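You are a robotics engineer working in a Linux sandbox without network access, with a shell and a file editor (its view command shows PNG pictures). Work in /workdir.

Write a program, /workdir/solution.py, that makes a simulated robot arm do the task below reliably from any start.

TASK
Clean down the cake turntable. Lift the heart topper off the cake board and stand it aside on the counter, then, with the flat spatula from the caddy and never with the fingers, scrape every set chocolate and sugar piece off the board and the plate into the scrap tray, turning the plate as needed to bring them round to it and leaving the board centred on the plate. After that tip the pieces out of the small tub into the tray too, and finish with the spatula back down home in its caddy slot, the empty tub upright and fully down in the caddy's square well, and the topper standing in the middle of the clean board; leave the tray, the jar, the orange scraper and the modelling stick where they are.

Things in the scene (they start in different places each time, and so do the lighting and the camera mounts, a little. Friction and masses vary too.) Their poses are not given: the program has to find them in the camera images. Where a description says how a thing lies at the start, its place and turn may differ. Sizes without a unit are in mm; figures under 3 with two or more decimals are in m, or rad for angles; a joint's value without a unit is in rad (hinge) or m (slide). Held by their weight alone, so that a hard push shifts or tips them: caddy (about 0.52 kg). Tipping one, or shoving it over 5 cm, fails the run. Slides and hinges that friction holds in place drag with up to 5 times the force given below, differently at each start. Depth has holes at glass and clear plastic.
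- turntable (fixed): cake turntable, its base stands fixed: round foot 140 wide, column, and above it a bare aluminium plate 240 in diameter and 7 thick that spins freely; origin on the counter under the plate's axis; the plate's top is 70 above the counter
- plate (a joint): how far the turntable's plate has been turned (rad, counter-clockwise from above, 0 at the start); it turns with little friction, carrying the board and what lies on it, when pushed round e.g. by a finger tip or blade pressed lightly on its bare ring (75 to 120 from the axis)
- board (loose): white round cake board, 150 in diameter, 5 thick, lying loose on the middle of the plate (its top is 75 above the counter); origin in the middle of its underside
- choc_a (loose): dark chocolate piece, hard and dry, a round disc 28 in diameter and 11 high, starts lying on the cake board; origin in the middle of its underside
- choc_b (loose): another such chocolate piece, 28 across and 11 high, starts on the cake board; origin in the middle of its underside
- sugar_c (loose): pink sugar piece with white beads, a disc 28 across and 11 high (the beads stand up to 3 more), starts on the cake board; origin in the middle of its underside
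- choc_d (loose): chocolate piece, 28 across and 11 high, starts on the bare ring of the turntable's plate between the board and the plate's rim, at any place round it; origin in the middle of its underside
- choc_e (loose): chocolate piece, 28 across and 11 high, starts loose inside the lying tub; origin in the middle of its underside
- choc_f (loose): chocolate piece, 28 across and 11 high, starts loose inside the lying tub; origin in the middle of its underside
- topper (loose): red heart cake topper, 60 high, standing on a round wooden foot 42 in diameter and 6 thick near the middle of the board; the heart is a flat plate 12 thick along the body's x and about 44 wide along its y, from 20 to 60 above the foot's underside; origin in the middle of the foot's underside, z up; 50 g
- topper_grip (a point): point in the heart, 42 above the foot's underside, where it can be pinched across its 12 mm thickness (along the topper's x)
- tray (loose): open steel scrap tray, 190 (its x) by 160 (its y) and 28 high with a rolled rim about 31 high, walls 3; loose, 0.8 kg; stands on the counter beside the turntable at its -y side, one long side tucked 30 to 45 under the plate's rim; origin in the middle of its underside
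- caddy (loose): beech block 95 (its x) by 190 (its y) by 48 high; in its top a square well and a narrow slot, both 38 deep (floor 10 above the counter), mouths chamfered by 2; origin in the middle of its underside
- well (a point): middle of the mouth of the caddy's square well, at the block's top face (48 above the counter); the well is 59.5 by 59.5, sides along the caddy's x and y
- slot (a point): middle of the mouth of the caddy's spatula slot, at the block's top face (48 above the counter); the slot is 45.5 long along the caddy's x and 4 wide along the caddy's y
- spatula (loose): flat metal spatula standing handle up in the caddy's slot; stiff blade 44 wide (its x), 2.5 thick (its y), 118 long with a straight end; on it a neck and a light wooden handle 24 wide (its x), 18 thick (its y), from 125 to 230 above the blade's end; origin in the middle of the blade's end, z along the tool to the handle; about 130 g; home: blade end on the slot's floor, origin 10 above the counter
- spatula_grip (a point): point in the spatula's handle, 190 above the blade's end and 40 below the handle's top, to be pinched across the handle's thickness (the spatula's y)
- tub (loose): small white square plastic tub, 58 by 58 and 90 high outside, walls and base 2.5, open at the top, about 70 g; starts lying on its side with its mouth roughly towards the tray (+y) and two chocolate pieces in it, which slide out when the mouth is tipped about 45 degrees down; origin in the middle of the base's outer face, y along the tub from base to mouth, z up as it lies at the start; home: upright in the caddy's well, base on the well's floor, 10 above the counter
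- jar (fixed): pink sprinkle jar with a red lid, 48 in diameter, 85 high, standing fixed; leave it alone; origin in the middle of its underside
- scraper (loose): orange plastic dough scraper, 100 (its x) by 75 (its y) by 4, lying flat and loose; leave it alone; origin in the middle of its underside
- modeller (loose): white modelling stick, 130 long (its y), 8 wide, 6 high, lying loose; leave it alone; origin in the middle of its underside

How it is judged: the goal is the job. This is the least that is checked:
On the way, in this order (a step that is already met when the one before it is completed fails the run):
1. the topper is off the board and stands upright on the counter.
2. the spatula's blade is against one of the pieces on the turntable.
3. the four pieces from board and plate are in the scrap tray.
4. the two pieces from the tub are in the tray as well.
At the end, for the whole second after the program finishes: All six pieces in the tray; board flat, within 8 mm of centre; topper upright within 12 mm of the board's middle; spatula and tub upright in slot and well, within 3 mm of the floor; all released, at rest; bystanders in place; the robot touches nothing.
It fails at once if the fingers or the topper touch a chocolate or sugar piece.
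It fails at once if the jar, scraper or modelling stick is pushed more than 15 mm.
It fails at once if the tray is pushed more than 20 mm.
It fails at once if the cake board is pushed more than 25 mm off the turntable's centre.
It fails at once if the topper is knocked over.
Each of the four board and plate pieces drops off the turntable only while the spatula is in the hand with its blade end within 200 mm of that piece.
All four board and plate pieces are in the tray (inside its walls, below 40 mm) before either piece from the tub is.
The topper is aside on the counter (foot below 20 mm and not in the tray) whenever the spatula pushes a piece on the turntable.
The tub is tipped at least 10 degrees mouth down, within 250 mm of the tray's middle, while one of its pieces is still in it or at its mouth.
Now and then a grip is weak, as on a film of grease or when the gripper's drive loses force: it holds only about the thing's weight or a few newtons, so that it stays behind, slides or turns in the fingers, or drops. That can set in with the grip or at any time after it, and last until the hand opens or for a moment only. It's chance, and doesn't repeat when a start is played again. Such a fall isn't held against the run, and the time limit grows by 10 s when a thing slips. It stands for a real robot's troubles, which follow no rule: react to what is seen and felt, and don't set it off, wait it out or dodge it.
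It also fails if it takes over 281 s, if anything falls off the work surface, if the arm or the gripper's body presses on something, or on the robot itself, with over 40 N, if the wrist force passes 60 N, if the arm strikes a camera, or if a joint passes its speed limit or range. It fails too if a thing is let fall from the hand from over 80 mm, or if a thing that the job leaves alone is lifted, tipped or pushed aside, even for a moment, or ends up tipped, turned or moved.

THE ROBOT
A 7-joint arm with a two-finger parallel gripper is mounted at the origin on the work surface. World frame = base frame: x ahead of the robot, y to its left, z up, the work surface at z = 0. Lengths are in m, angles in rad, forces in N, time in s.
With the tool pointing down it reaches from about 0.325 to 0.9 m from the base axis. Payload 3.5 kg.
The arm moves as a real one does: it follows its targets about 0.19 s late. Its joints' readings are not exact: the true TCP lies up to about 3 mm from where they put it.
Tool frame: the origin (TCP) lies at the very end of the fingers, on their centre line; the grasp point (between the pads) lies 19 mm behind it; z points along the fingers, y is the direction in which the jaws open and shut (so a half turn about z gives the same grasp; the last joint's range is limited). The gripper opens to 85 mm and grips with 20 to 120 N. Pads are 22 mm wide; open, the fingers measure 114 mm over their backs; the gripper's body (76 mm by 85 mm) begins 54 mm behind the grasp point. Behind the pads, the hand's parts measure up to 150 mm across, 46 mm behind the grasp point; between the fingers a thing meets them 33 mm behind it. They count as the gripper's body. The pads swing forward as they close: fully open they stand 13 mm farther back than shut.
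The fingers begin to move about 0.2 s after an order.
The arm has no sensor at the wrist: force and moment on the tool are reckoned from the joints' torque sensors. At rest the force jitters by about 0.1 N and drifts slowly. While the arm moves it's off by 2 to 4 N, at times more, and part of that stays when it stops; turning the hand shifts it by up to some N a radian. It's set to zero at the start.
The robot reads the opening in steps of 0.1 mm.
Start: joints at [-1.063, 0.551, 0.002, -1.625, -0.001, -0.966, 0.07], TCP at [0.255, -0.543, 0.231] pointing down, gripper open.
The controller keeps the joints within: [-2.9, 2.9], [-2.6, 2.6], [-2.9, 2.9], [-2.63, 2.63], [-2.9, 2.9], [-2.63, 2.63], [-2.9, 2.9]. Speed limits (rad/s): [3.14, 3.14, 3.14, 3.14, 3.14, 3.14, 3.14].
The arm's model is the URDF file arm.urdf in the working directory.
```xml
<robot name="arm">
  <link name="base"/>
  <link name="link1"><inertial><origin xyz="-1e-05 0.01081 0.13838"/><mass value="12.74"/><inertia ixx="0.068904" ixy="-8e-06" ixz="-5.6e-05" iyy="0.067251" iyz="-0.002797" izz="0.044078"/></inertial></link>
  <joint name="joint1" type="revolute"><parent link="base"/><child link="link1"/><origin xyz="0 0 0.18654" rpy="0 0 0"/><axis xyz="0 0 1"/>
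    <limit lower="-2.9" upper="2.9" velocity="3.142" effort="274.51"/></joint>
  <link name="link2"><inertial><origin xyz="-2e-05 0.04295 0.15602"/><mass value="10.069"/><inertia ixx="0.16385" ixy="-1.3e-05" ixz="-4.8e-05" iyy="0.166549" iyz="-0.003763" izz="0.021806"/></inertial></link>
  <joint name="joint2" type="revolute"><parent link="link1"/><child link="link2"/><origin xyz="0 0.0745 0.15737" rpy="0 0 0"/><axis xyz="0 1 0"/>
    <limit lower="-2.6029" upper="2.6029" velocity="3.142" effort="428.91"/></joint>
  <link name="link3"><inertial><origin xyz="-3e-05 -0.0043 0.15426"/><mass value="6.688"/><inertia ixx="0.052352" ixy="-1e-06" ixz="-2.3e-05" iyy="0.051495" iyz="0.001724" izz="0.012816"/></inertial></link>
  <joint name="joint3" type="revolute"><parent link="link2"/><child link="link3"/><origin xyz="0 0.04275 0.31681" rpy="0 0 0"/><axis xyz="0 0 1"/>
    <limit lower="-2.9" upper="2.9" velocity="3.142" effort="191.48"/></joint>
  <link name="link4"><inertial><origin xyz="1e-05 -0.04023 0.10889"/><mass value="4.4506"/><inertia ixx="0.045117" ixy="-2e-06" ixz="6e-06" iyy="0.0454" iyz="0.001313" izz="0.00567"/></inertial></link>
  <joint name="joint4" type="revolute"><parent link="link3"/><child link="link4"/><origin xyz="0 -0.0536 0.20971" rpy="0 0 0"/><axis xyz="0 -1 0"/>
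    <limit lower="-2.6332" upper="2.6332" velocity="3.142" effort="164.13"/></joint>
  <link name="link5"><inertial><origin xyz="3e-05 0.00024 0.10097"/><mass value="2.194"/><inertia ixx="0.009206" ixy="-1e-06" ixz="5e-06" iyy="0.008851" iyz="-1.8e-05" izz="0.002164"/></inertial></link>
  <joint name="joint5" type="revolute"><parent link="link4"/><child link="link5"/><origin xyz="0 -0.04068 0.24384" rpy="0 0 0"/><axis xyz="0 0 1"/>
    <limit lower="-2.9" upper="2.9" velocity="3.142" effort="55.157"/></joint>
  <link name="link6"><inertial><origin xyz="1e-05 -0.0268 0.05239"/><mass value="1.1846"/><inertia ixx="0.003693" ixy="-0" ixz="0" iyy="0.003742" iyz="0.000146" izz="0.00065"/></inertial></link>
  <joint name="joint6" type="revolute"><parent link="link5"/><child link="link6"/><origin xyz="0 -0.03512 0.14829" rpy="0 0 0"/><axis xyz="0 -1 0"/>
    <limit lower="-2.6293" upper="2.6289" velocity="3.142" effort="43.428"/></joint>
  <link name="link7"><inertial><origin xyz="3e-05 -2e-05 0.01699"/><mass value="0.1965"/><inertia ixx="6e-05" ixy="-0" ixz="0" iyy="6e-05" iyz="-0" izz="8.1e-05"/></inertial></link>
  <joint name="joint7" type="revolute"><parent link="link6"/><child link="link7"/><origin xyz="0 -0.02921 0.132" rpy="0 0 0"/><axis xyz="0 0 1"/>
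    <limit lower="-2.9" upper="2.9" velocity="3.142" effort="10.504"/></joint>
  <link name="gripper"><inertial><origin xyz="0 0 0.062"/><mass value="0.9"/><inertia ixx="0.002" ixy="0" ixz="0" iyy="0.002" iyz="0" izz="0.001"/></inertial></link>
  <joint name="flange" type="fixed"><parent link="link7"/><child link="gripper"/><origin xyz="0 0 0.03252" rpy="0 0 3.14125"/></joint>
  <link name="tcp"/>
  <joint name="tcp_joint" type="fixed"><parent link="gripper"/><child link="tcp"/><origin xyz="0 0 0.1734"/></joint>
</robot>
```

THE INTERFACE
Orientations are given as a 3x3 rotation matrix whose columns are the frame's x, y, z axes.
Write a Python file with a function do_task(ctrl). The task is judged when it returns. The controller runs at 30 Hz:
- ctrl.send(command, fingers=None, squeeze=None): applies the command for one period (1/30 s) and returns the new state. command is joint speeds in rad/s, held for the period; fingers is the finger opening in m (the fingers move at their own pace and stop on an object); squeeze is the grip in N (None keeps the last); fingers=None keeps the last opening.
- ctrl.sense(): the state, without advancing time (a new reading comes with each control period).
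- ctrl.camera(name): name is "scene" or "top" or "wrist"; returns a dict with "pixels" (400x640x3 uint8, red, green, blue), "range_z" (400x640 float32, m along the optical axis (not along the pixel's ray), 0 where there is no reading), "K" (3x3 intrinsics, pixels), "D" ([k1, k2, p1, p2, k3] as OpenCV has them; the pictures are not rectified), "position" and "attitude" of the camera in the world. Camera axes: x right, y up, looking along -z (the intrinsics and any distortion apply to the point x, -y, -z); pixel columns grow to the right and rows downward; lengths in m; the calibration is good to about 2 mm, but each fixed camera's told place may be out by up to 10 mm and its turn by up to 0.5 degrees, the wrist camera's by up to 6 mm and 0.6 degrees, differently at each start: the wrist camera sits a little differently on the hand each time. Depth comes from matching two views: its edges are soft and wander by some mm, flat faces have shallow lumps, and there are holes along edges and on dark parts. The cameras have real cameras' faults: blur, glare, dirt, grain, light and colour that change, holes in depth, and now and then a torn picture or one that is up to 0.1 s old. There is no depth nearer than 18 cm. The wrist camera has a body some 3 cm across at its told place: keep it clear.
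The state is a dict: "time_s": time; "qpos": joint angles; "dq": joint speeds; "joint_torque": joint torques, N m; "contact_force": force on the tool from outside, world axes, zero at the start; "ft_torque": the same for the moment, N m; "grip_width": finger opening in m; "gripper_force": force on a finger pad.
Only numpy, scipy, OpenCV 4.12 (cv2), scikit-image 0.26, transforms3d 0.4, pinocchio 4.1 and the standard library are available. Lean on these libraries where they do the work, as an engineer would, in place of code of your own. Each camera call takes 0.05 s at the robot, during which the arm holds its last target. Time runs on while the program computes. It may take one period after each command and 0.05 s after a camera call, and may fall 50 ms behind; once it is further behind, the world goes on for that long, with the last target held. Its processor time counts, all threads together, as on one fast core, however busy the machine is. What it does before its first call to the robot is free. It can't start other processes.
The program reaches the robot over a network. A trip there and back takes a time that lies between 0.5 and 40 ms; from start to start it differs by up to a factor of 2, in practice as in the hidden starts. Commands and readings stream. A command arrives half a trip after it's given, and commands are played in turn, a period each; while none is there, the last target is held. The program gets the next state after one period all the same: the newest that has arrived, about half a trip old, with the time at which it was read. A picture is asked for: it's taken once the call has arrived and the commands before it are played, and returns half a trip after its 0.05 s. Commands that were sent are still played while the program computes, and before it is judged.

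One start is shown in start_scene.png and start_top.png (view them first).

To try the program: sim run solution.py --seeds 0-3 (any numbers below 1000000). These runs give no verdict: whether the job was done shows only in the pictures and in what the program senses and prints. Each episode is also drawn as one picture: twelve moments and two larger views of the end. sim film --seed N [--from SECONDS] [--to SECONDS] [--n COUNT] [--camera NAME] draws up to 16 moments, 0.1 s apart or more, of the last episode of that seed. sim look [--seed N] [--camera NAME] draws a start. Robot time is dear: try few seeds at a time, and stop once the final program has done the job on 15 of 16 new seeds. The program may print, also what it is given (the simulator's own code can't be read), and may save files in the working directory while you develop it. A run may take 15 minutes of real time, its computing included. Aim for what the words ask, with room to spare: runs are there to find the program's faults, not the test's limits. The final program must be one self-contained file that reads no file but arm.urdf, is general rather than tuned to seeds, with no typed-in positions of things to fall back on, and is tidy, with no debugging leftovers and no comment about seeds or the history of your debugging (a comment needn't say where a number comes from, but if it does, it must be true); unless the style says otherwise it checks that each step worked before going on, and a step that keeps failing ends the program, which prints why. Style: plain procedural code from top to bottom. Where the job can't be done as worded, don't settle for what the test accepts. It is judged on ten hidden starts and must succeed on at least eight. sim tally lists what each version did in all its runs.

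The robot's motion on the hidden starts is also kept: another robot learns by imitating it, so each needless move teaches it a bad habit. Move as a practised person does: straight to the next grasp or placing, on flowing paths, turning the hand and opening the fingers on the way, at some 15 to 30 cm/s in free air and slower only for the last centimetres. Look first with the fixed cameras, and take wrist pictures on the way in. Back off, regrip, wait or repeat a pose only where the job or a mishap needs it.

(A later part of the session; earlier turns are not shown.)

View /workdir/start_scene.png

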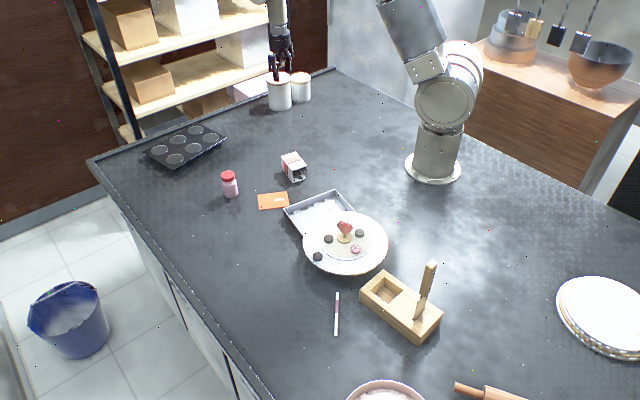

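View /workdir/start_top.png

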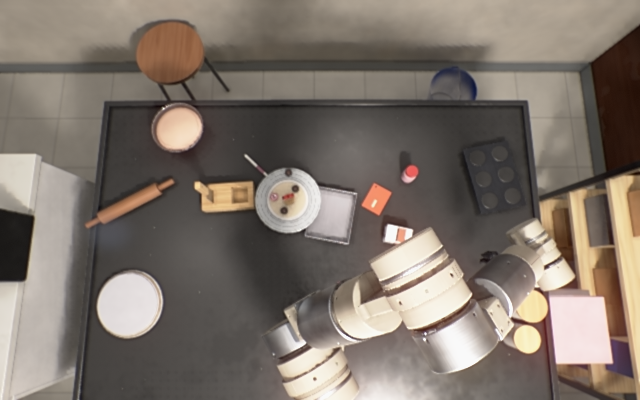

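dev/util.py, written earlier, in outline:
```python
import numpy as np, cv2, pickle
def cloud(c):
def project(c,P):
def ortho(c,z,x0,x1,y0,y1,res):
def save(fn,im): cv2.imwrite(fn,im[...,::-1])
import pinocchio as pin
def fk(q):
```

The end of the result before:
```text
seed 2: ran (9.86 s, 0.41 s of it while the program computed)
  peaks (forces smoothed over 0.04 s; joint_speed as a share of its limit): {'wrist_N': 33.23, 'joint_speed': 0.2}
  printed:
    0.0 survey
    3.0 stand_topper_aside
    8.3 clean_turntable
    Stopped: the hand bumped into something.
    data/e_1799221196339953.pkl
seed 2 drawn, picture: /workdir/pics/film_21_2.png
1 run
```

```bash
cd /workdir; cat > dev/pl.py <<'E'
from util import *
import sys
log,shots,mount=pickle.load(open(f'data/{sys.argv[1]}.pkl','rb'))
t0,t1=(float(sys.argv[2]),float(sys.argv[3])) if len(sys.argv)>2 else (0,1e3)
log=[l for l in log if t0<=l[1]['time_s']<=t1]
OFF=np.array([0.0, -2.9, -2.5, 0.9, -2.3, -5.95, -9.4])*1e-3
t=[l[1]['time_s'] for l in log]
A=np.array([(fk(l[1]['qpos']+OFF)@np.linalg.inv(l[3]))[:3,3] for l in log]); C=np.array([(fk(l[0])@np.linalg.inv(l[3]))[:3,3] for l in log])
T=np.array([fk(l[1]['qpos']+OFF)[:3,3] for l in log]); v=np.linalg.norm(np.gradient(T,np.array(t),axis=0),axis=1)
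zc=(float(sys.argv[4]),float(sys.argv[5])) if len(sys.argv)>4 else (-1,1)
plot([('z held act/cmd',t,np.clip(np.c_[A[:,2],C[:,2]],*zc)),('xy',t,A[:,:2]),('speed',t,v),('F',t,[l[1]['contact_force'] for l in log]),('q',t,[l[1]['qpos'] for l in log]),('w,gf/1000',t,[[l[1]['grip_width'],l[1]['gripper_force']/1e3] for l in log])])
if len(sys.argv)==4 and t1-t0<3:
  for l,a,c in zip(log,A,C): print(round(l[1]['time_s'],2),a,c,l[1]['contact_force'].round(1),l[1]['grip_width'],l[4][:4])
E
python3 dev/pl.py r2
```

View /workdir/pics/p.png

View /workdir/pics/film_21_2.png

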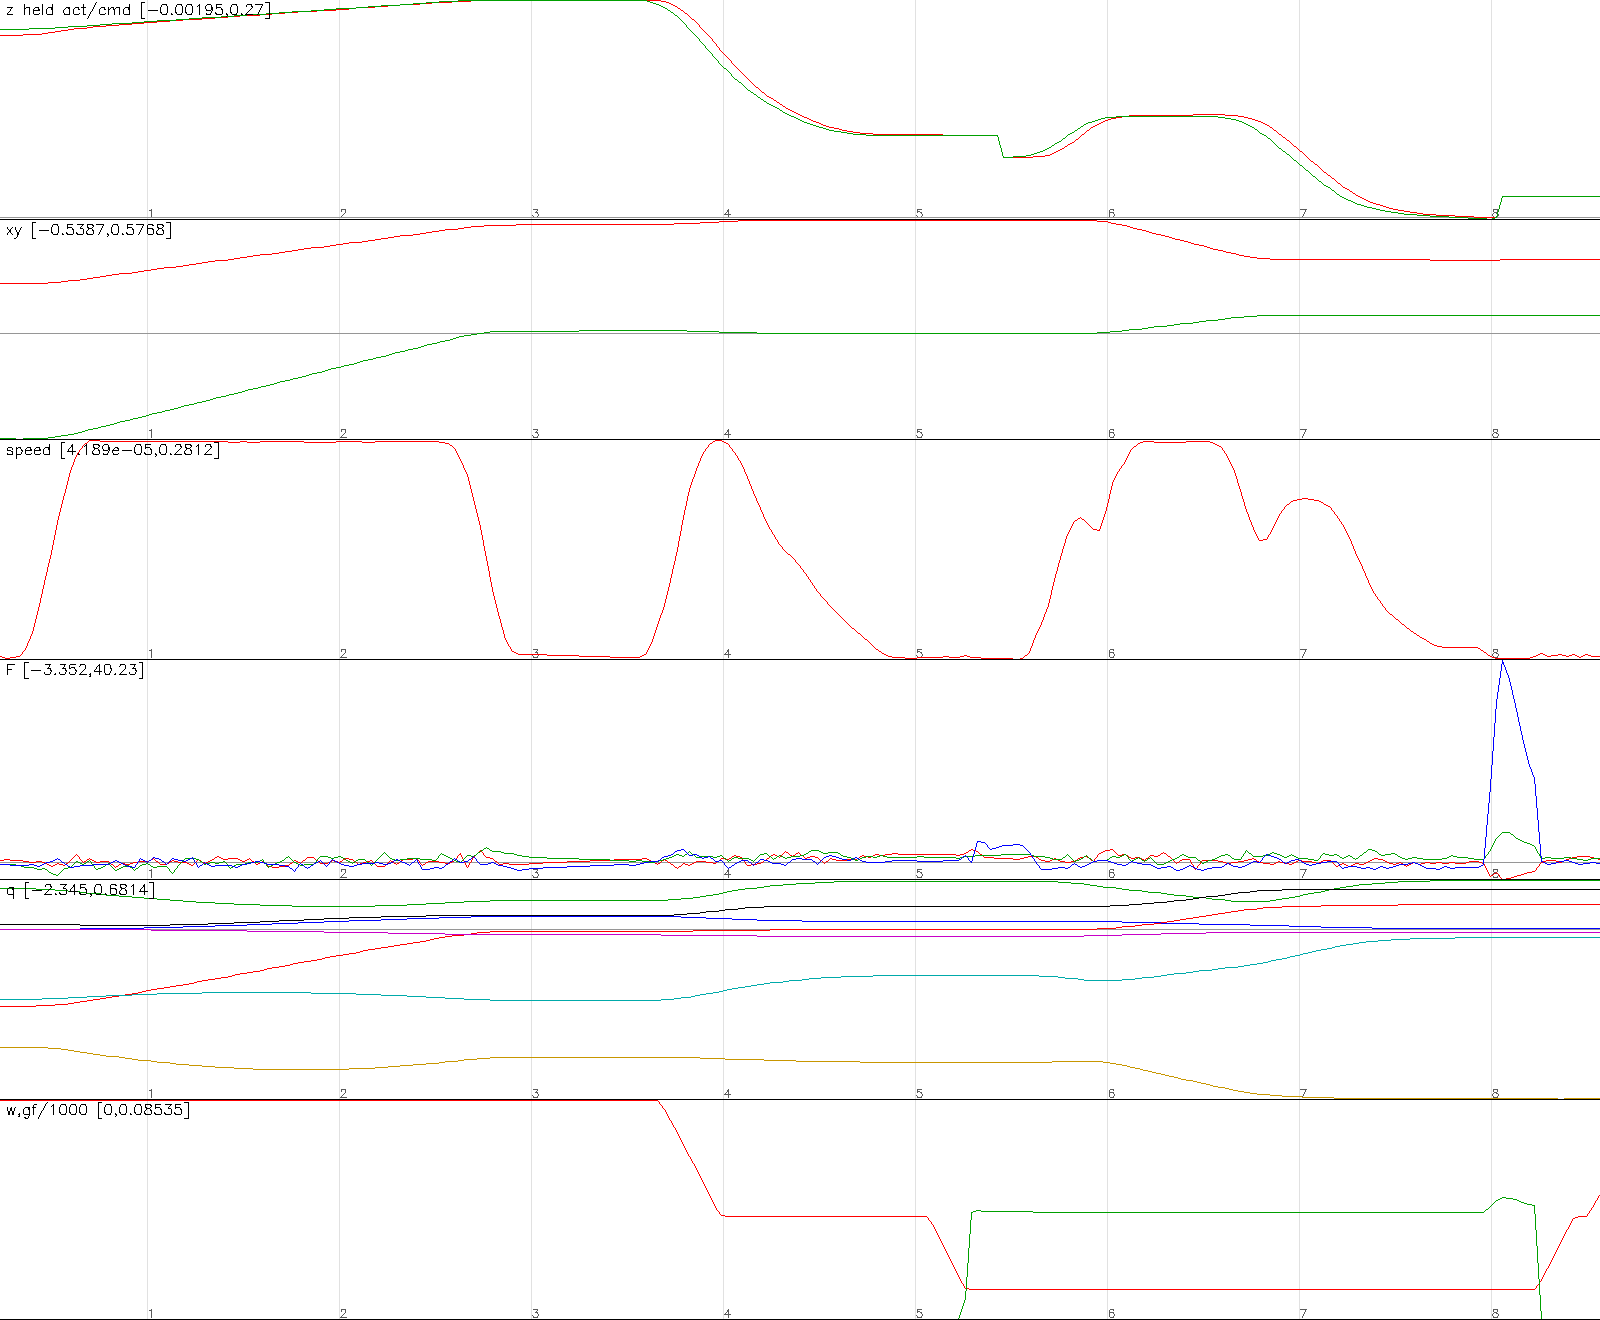

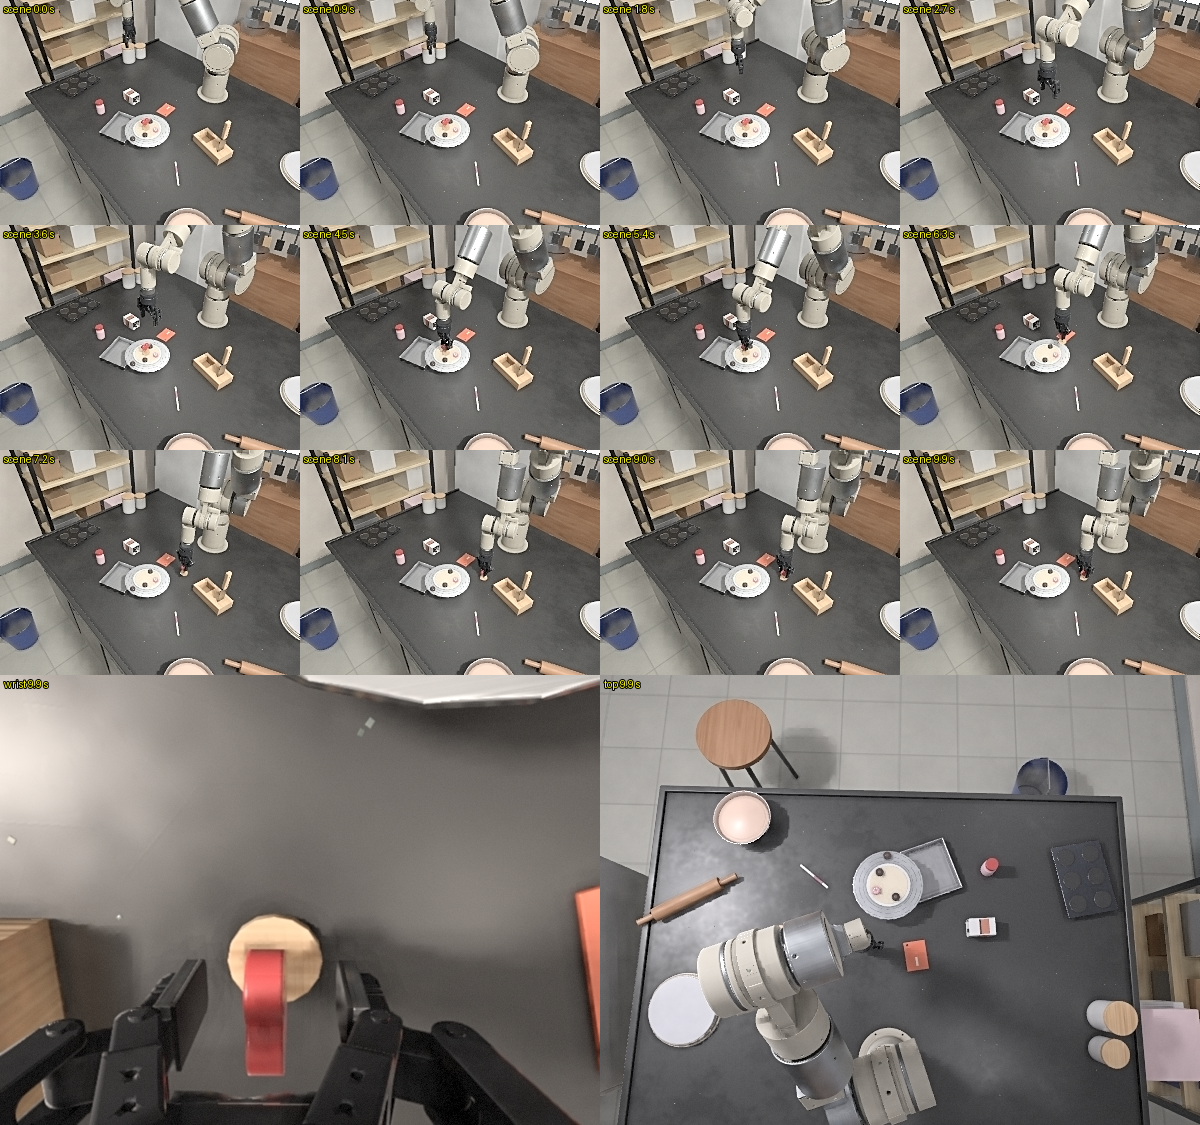

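```bash
cd /workdir; python3 dev/pl.py r2 7.5 8.6;  python3 dev/pl.py r2 2.6 3.6;python3 dev/pl.py r2 4.6 5.5
```

```text
7.53 [0.3735 0.091  0.0088] [0.3717 0.09   0.0047] [-0.   1.  -0.4] 0.011445 ['play', 'set_down', 'put_topper', 'stand_topper_aside']
7.56 [0.3734 0.0908 0.0074] [0.3717 0.09   0.0038] [-0.8  0.6 -0.4] 0.011445 ['play', 'set_down', 'put_topper', 'stand_topper_aside']
7.59 [0.3733 0.0907 0.0061] [0.3717 0.09   0.0031] [ 0.   0.9 -0.2] 0.011445 ['play', 'set_down', 'put_topper', 'stand_topper_aside']
7.62 [0.3732 0.0906 0.0051] [0.3717 0.09   0.0025] [-0.4  0.7 -0.5] 0.011445 ['play', 'set_down', 'put_topper', 'stand_topper_aside']
7.66 [0.3731 0.0905 0.0042] [0.3717 0.09   0.0021] [-0.1  0.5 -1.2] 0.011445 ['play', 'set_down', 'put_topper', 'stand_topper_aside']
7.69 [0.373  0.0905 0.0036] [0.3717 0.09   0.0017] [-0.3  0.4 -1.3] 0.011445 ['play', 'set_down', 'put_topper', 'stand_topper_aside']
7.72 [0.373  0.0904 0.003 ] [0.3717 0.09   0.0012] [ 0.   0.4 -1.6] 0.011445 ['play', 'set_down', 'put_topper', 'stand_topper_aside']
7.76 [0.3729 0.0904 0.0025] [0.3717 0.09   0.0008] [-0.2  0.6 -1. ] 0.011445 ['play', 'set_down', 'put_topper', 'stand_topper_aside']
7.79 [0.3729 0.0903 0.002 ] [0.3717 0.09   0.0004] [-0.1  1.3 -1.3] 0.011445 ['play', 'set_down', 'put_topper', 'stand_topper_aside']
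7.83 [0.3729 0.0903 0.0015] [0.3717 0.09   0.    ] [-0.2  1.  -1.1] 0.011445 ['play', 'set_down', 'put_topper', 'stand_topper_aside']
7.86 [0.3728 0.0902 0.001 ] [ 0.3717  0.09   -0.0004] [-0.2  0.9 -1. ] 0.011445 ['play', 'set_down', 'put_topper', 'stand_topper_aside']
7.89 [0.3727 0.0902 0.0006] [ 0.3717  0.09   -0.0008] [ 0.1  0.7 -1. ] 0.011445 ['play', 'set_down', 'put_topper', 'stand_topper_aside']
7.92 [0.3727 0.0902 0.0001] [ 0.3717  0.09   -0.0012] [ 0.1  0.6 -1.1] 0.011445 ['play', 'set_down', 'put_topper', 'stand_topper_aside']
7.96 [ 0.3726  0.0901 -0.0004] [ 0.3717  0.09   -0.0016] [-0.2  0.5 -0.4] 0.011445 ['play', 'set_down', 'put_topper', 'stand_topper_aside']
7.99 [ 0.3726  0.0901 -0.0006] [ 0.3717  0.09   -0.0019] [-2.8  2.4 15.1] 0.011445 ['play', 'set_down', 'put_topper', 'stand_topper_aside']
8.03 [ 0.3726  0.0901 -0.0006] [ 0.3726  0.0901 -0.0006] [-2.   4.6 31.8] 0.011445 ['halt', 'play', 'set_down', 'put_topper']
8.06 [0.3733 0.09   0.0266] [0.3733 0.09   0.0266] [-3.4  5.8 40.2] 0.011445 ['pause', 'release', 'put_topper', 'stand_topper_aside']
8.09 [0.3733 0.09   0.0266] [0.3733 0.09   0.0266] [-3.2  5.9 36.4] 0.011445 ['pause', 'release', 'put_topper', 'stand_topper_aside']
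8.12 [0.3733 0.09   0.0266] [0.3733 0.09   0.0266] [-2.8  4.9 31.2] 0.011445 ['pause', 'release', 'put_topper', 'stand_topper_aside']
8.16 [0.3733 0.09   0.0266] [0.3733 0.09   0.0266] [-2.4  4.2 24.8] 0.011445 ['pause', 'release', 'put_topper', 'stand_topper_aside']
8.19 [0.3733 0.09   0.0266] [0.3733 0.09   0.0266] [-2.1  3.8 19.8] 0.011445 ['pause', 'release', 'put_topper', 'stand_topper_aside']
8.22 [0.3733 0.09   0.0266] [0.3733 0.09   0.0266] [-1.8  3.1 16.6] 0.011445 ['pause', 'release', 'put_topper', 'stand_topper_aside']
8.26 [0.3733 0.09   0.0264] [0.3733 0.09   0.0266] [-0.   0.6  0. ] 0.015042000000000002 ['pause', 'release', 'put_topper', 'stand_topper_aside']
8.29 [0.3733 0.0899 0.0261] [0.3733 0.09   0.0266] [ 0.3  0.9 -0.4] 0.019838 ['pause', 'release', 'put_topper', 'stand_topper_aside']
8.32 [0.3733 0.0898 0.0262] [0.3733 0.09   0.0266] [ 0.3  0.6 -0.3] 0.024743 ['play', 'move', 'look', 'pick_spatula']
8.36 [0.3734 0.0899 0.0265] [0.3733 0.0898 0.0262] [-0.   0.7  0.2] 0.029757000000000002 ['halt', 'play', 'move', 'look']
8.39 [0.3735 0.0901 0.0264] [0.3733 0.0898 0.0262] [0.5 1.  0.3] 0.034771 ['pause', 'play', 'move', 'look']
8.43 [0.3734 0.09   0.0263] [0.3733 0.0898 0.0262] [ 0.9  0.8 -0.2] 0.039131 ['pause', 'play', 'move', 'look']
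8.46 [0.3733 0.0898 0.0263] [0.3733 0.0898 0.0262] [ 1.1  0.5 -0.4] 0.039894000000000006 ['pause', 'play', 'move', 'look']
8.49 [0.3734 0.0899 0.0264] [0.3733 0.0898 0.0262] [ 1.1  0.3 -0.2] 0.040003000000000004 ['pause', 'play', 'move', 'look']
8.53 [0.3735 0.0901 0.0264] [0.3733 0.0898 0.0262] [ 0.9  0.7 -0.1] 0.0436 ['pause', 'play', 'move', 'look']
8.56 [0.3734 0.0901 0.0263] [0.3733 0.0898 0.0262] [ 0.6  0.6 -0.3] 0.048287000000000004 ['pause', 'play', 'move', 'look']
2.6 [ 0.5305 -0.0269  0.2678] [ 0.5403 -0.0112  0.2685] [0.3 0.4 0.8] 0.08502 ['play', 'move', 'look', 'survey']
2.63 [ 0.5346 -0.0191  0.2682] [ 0.5437 -0.0047  0.2689] [ 1.6 -0.  -0.2] 0.08502 ['play', 'move', 'look', 'survey']
2.67 [ 0.5385 -0.0118  0.2686] [0.5465 0.0008 0.2693] [-1.   1.4  0.2] 0.08502 ['play', 'move', 'look', 'survey']
2.7 [ 0.5418 -0.0052  0.2688] [0.5487 0.0052 0.2695] [1.  1.1 1. ] 0.08502 ['play', 'move', 'look', 'survey']
2.73 [0.5447 0.0004 0.2691] [0.5504 0.0083 0.2697] [ 2.3  2.2 -0.5] 0.08502 ['play', 'move', 'look', 'survey']
2.77 [0.547  0.0049 0.2692] [0.5514 0.0104 0.2699] [ 1.   3.  -0.5] 0.08502 ['play', 'move', 'look', 'survey']
2.8 [0.5488 0.008  0.2694] [0.5521 0.0117 0.2699] [ 0.8  2.1 -0.1] 0.08502 ['play', 'move', 'look', 'survey']
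2.83 [0.55   0.0099 0.2694] [0.5524 0.0123 0.27  ] [-0.5  2.1 -0.7] 0.08502 ['play', 'move', 'look', 'survey']
2.87 [0.5508 0.0109 0.2695] [0.5525 0.0125 0.27  ] [-0.3  1.6 -0.9] 0.08502 ['play', 'move', 'look', 'survey']
2.9 [0.5511 0.0112 0.2695] [0.5525 0.0125 0.27  ] [-0.4  1.6 -1.3] 0.08502 ['pause', 'look', 'survey', 'do_task']
2.93 [0.5513 0.0112 0.2696] [0.5525 0.0125 0.27  ] [-0.4  1.3 -1.6] 0.08502 ['pause', 'look', 'survey', 'do_task']
2.97 [0.5515 0.0111 0.2698] [0.5525 0.0125 0.27  ] [-0.5  1.1 -1.6] 0.08502 ['pause', 'look', 'survey', 'do_task']
3.0 [0.5516 0.011  0.2699] [0.5525 0.0125 0.27  ] [-0.3  0.9 -1.4] 0.08502 ['pause', 'look', 'survey', 'do_task']
3.49 [0.5528 0.012  0.27  ] [0.5525 0.0125 0.27  ] [ 0.5  0.3 -0.5] 0.08502 ['play', 'move', 'pick_topper', 'stand_topper_aside']
3.52 [0.5528 0.0121 0.27  ] [0.5525 0.0125 0.2699] [ 0.6  0.2 -0.6] 0.08502 ['play', 'move', 'pick_topper', 'stand_topper_aside']
3.56 [0.5528 0.0121 0.2699] [0.5526 0.0125 0.2696] [ 0.6  0.3 -0.4] 0.08502 ['play', 'move', 'pick_topper', 'stand_topper_aside']
3.59 [0.5528 0.0121 0.2699] [0.5528 0.0124 0.2688] [ 0.8  0.1 -0. ] 0.08502 ['play', 'move', 'pick_topper', 'stand_topper_aside']
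4.62 [0.5764 0.     0.1084] [ 0.576  -0.0001  0.1053] [0.4 1.2 0.4] 0.040003000000000004 ['play', 'move', 'pick_topper', 'stand_topper_aside']
4.66 [ 0.5764 -0.      0.1068] [ 0.576  -0.0001  0.1041] [0.5 0.9 0.4] 0.040003000000000004 ['play', 'move', 'pick_topper', 'stand_topper_aside']
4.69 [ 0.5765 -0.      0.1055] [ 0.576  -0.0001  0.1032] [0.5 0.4 0.9] 0.040003000000000004 ['play', 'move', 'pick_topper', 'stand_topper_aside']
4.72 [ 0.5765 -0.0001  0.1045] [ 0.576  -0.0001  0.1026] [1.3 0.9 0.2] 0.040003000000000004 ['play', 'move', 'pick_topper', 'stand_topper_aside']
4.76 [ 0.5764 -0.0001  0.1036] [ 0.576  -0.0001  0.1023] [ 1.   1.2 -0.1] 0.040003000000000004 ['play', 'move', 'pick_topper', 'stand_topper_aside']
4.79 [ 0.5764 -0.0001  0.1031] [ 0.576  -0.0001  0.1021] [ 1.6  0.9 -0. ] 0.040003000000000004 ['play', 'move', 'pick_topper', 'stand_topper_aside']
4.83 [ 0.5765 -0.0002  0.1027] [ 0.576  -0.0001  0.102 ] [ 1.4  1.2 -0.1] 0.040003000000000004 ['play', 'move', 'pick_topper', 'stand_topper_aside']
4.86 [ 0.5765 -0.0002  0.1026] [ 0.576  -0.0001  0.102 ] [1.6 1.  0.1] 0.040003000000000004 ['play', 'move', 'pick_topper', 'stand_topper_aside']
4.89 [ 0.5766 -0.0002  0.1025] [ 0.576  -0.0001  0.102 ] [1.6 0.9 0.3] 0.040003000000000004 ['pause', 'grip', 'pick_topper', 'stand_topper_aside']
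4.92 [ 0.5767 -0.0002  0.1025] [ 0.576  -0.0001  0.102 ] [1.5 0.9 0.3] 0.040003000000000004 ['pause', 'grip', 'pick_topper', 'stand_topper_aside']
4.96 [ 0.5767 -0.0002  0.1026] [ 0.576  -0.0001  0.102 ] [1.4 0.9 0.3] 0.040003000000000004 ['pause', 'grip', 'pick_topper', 'stand_topper_aside']
4.99 [ 0.5767 -0.0002  0.1026] [ 0.576  -0.0001  0.102 ] [1.5 1.  0.3] 0.040003000000000004 ['pause', 'grip', 'pick_topper', 'stand_topper_aside']
5.03 [ 0.5767 -0.0003  0.1025] [ 0.576  -0.0001  0.102 ] [1.6 1.1 0.2] 0.040003000000000004 ['pause', 'grip', 'pick_topper', 'stand_topper_aside']
5.06 [ 0.5767 -0.0003  0.1025] [ 0.576  -0.0001  0.102 ] [1.4 1.  0.2] 0.040003000000000004 ['pause', 'grip', 'pick_topper', 'stand_topper_aside']
5.09 [ 0.5766 -0.0003  0.1024] [ 0.576  -0.0001  0.102 ] [1.6 1.  0.1] 0.036406 ['pause', 'grip', 'pick_topper', 'stand_topper_aside']
5.12 [ 0.5766 -0.0003  0.1024] [ 0.576  -0.0001  0.102 ] [1.6 0.9 0.1] 0.03161 ['pause', 'grip', 'pick_topper', 'stand_topper_aside']
5.16 [ 0.5766 -0.0003  0.1023] [ 0.576  -0.0001  0.102 ] [1.5 0.9 0.3] 0.026705000000000003 ['pause', 'grip', 'pick_topper', 'stand_topper_aside']
5.19 [ 0.5765 -0.0003  0.1022] [ 0.576  -0.0001  0.102 ] [1.5 0.9 0.3] 0.021691000000000002 ['pause', 'grip', 'pick_topper', 'stand_topper_aside']
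5.22 [ 0.5765 -0.0003  0.1022] [ 0.576  -0.0001  0.102 ] [1.3 0.8 0.4] 0.016677 ['pause', 'grip', 'pick_topper', 'stand_topper_aside']
5.26 [ 0.5765 -0.0003  0.1021] [ 0.576  -0.0001  0.102 ] [1.7 1.1 1.4] 0.011772000000000001 ['pause', 'grip', 'pick_topper', 'stand_topper_aside']
5.29 [ 0.5768 -0.0003  0.1023] [ 0.576  -0.0001  0.102 ] [ 2.4  1.2 -0.1] 0.011445 ['pause', 'grip', 'pick_topper', 'stand_topper_aside']
5.33 [ 0.5766 -0.0003  0.1022] [ 0.576  -0.0001  0.102 ] [2.1 1.4 4.1] 0.011445 ['pause', 'grip', 'pick_topper', 'stand_topper_aside']
5.36 [ 0.5766 -0.0003  0.1022] [ 0.576  -0.0001  0.102 ] [0.9 1.3 3.9] 0.011445 ['pause', 'grip', 'pick_topper', 'stand_topper_aside']
5.39 [ 0.5766 -0.0003  0.1022] [ 0.576  -0.0001  0.102 ] [0.9 1.4 2.4] 0.011445 ['pause', 'grip', 'pick_topper', 'stand_topper_aside']
5.42 [ 0.5766 -0.0003  0.1022] [ 0.576  -0.0001  0.102 ] [0.8 1.4 3. ] 0.011445 ['pause', 'grip', 'pick_topper', 'stand_topper_aside']
5.46 [ 0.576  -0.0002  0.075 ] [0.5753 0.     0.0748] [0.8 1.5 3.2] 0.011445 ['play', 'set_down', 'put_topper', 'stand_topper_aside']
5.49 [ 0.576  -0.0002  0.075 ] [0.5753 0.     0.0749] [0.7 1.6 3.3] 0.011445 ['play', 'set_down', 'put_topper', 'stand_topper_aside']
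```

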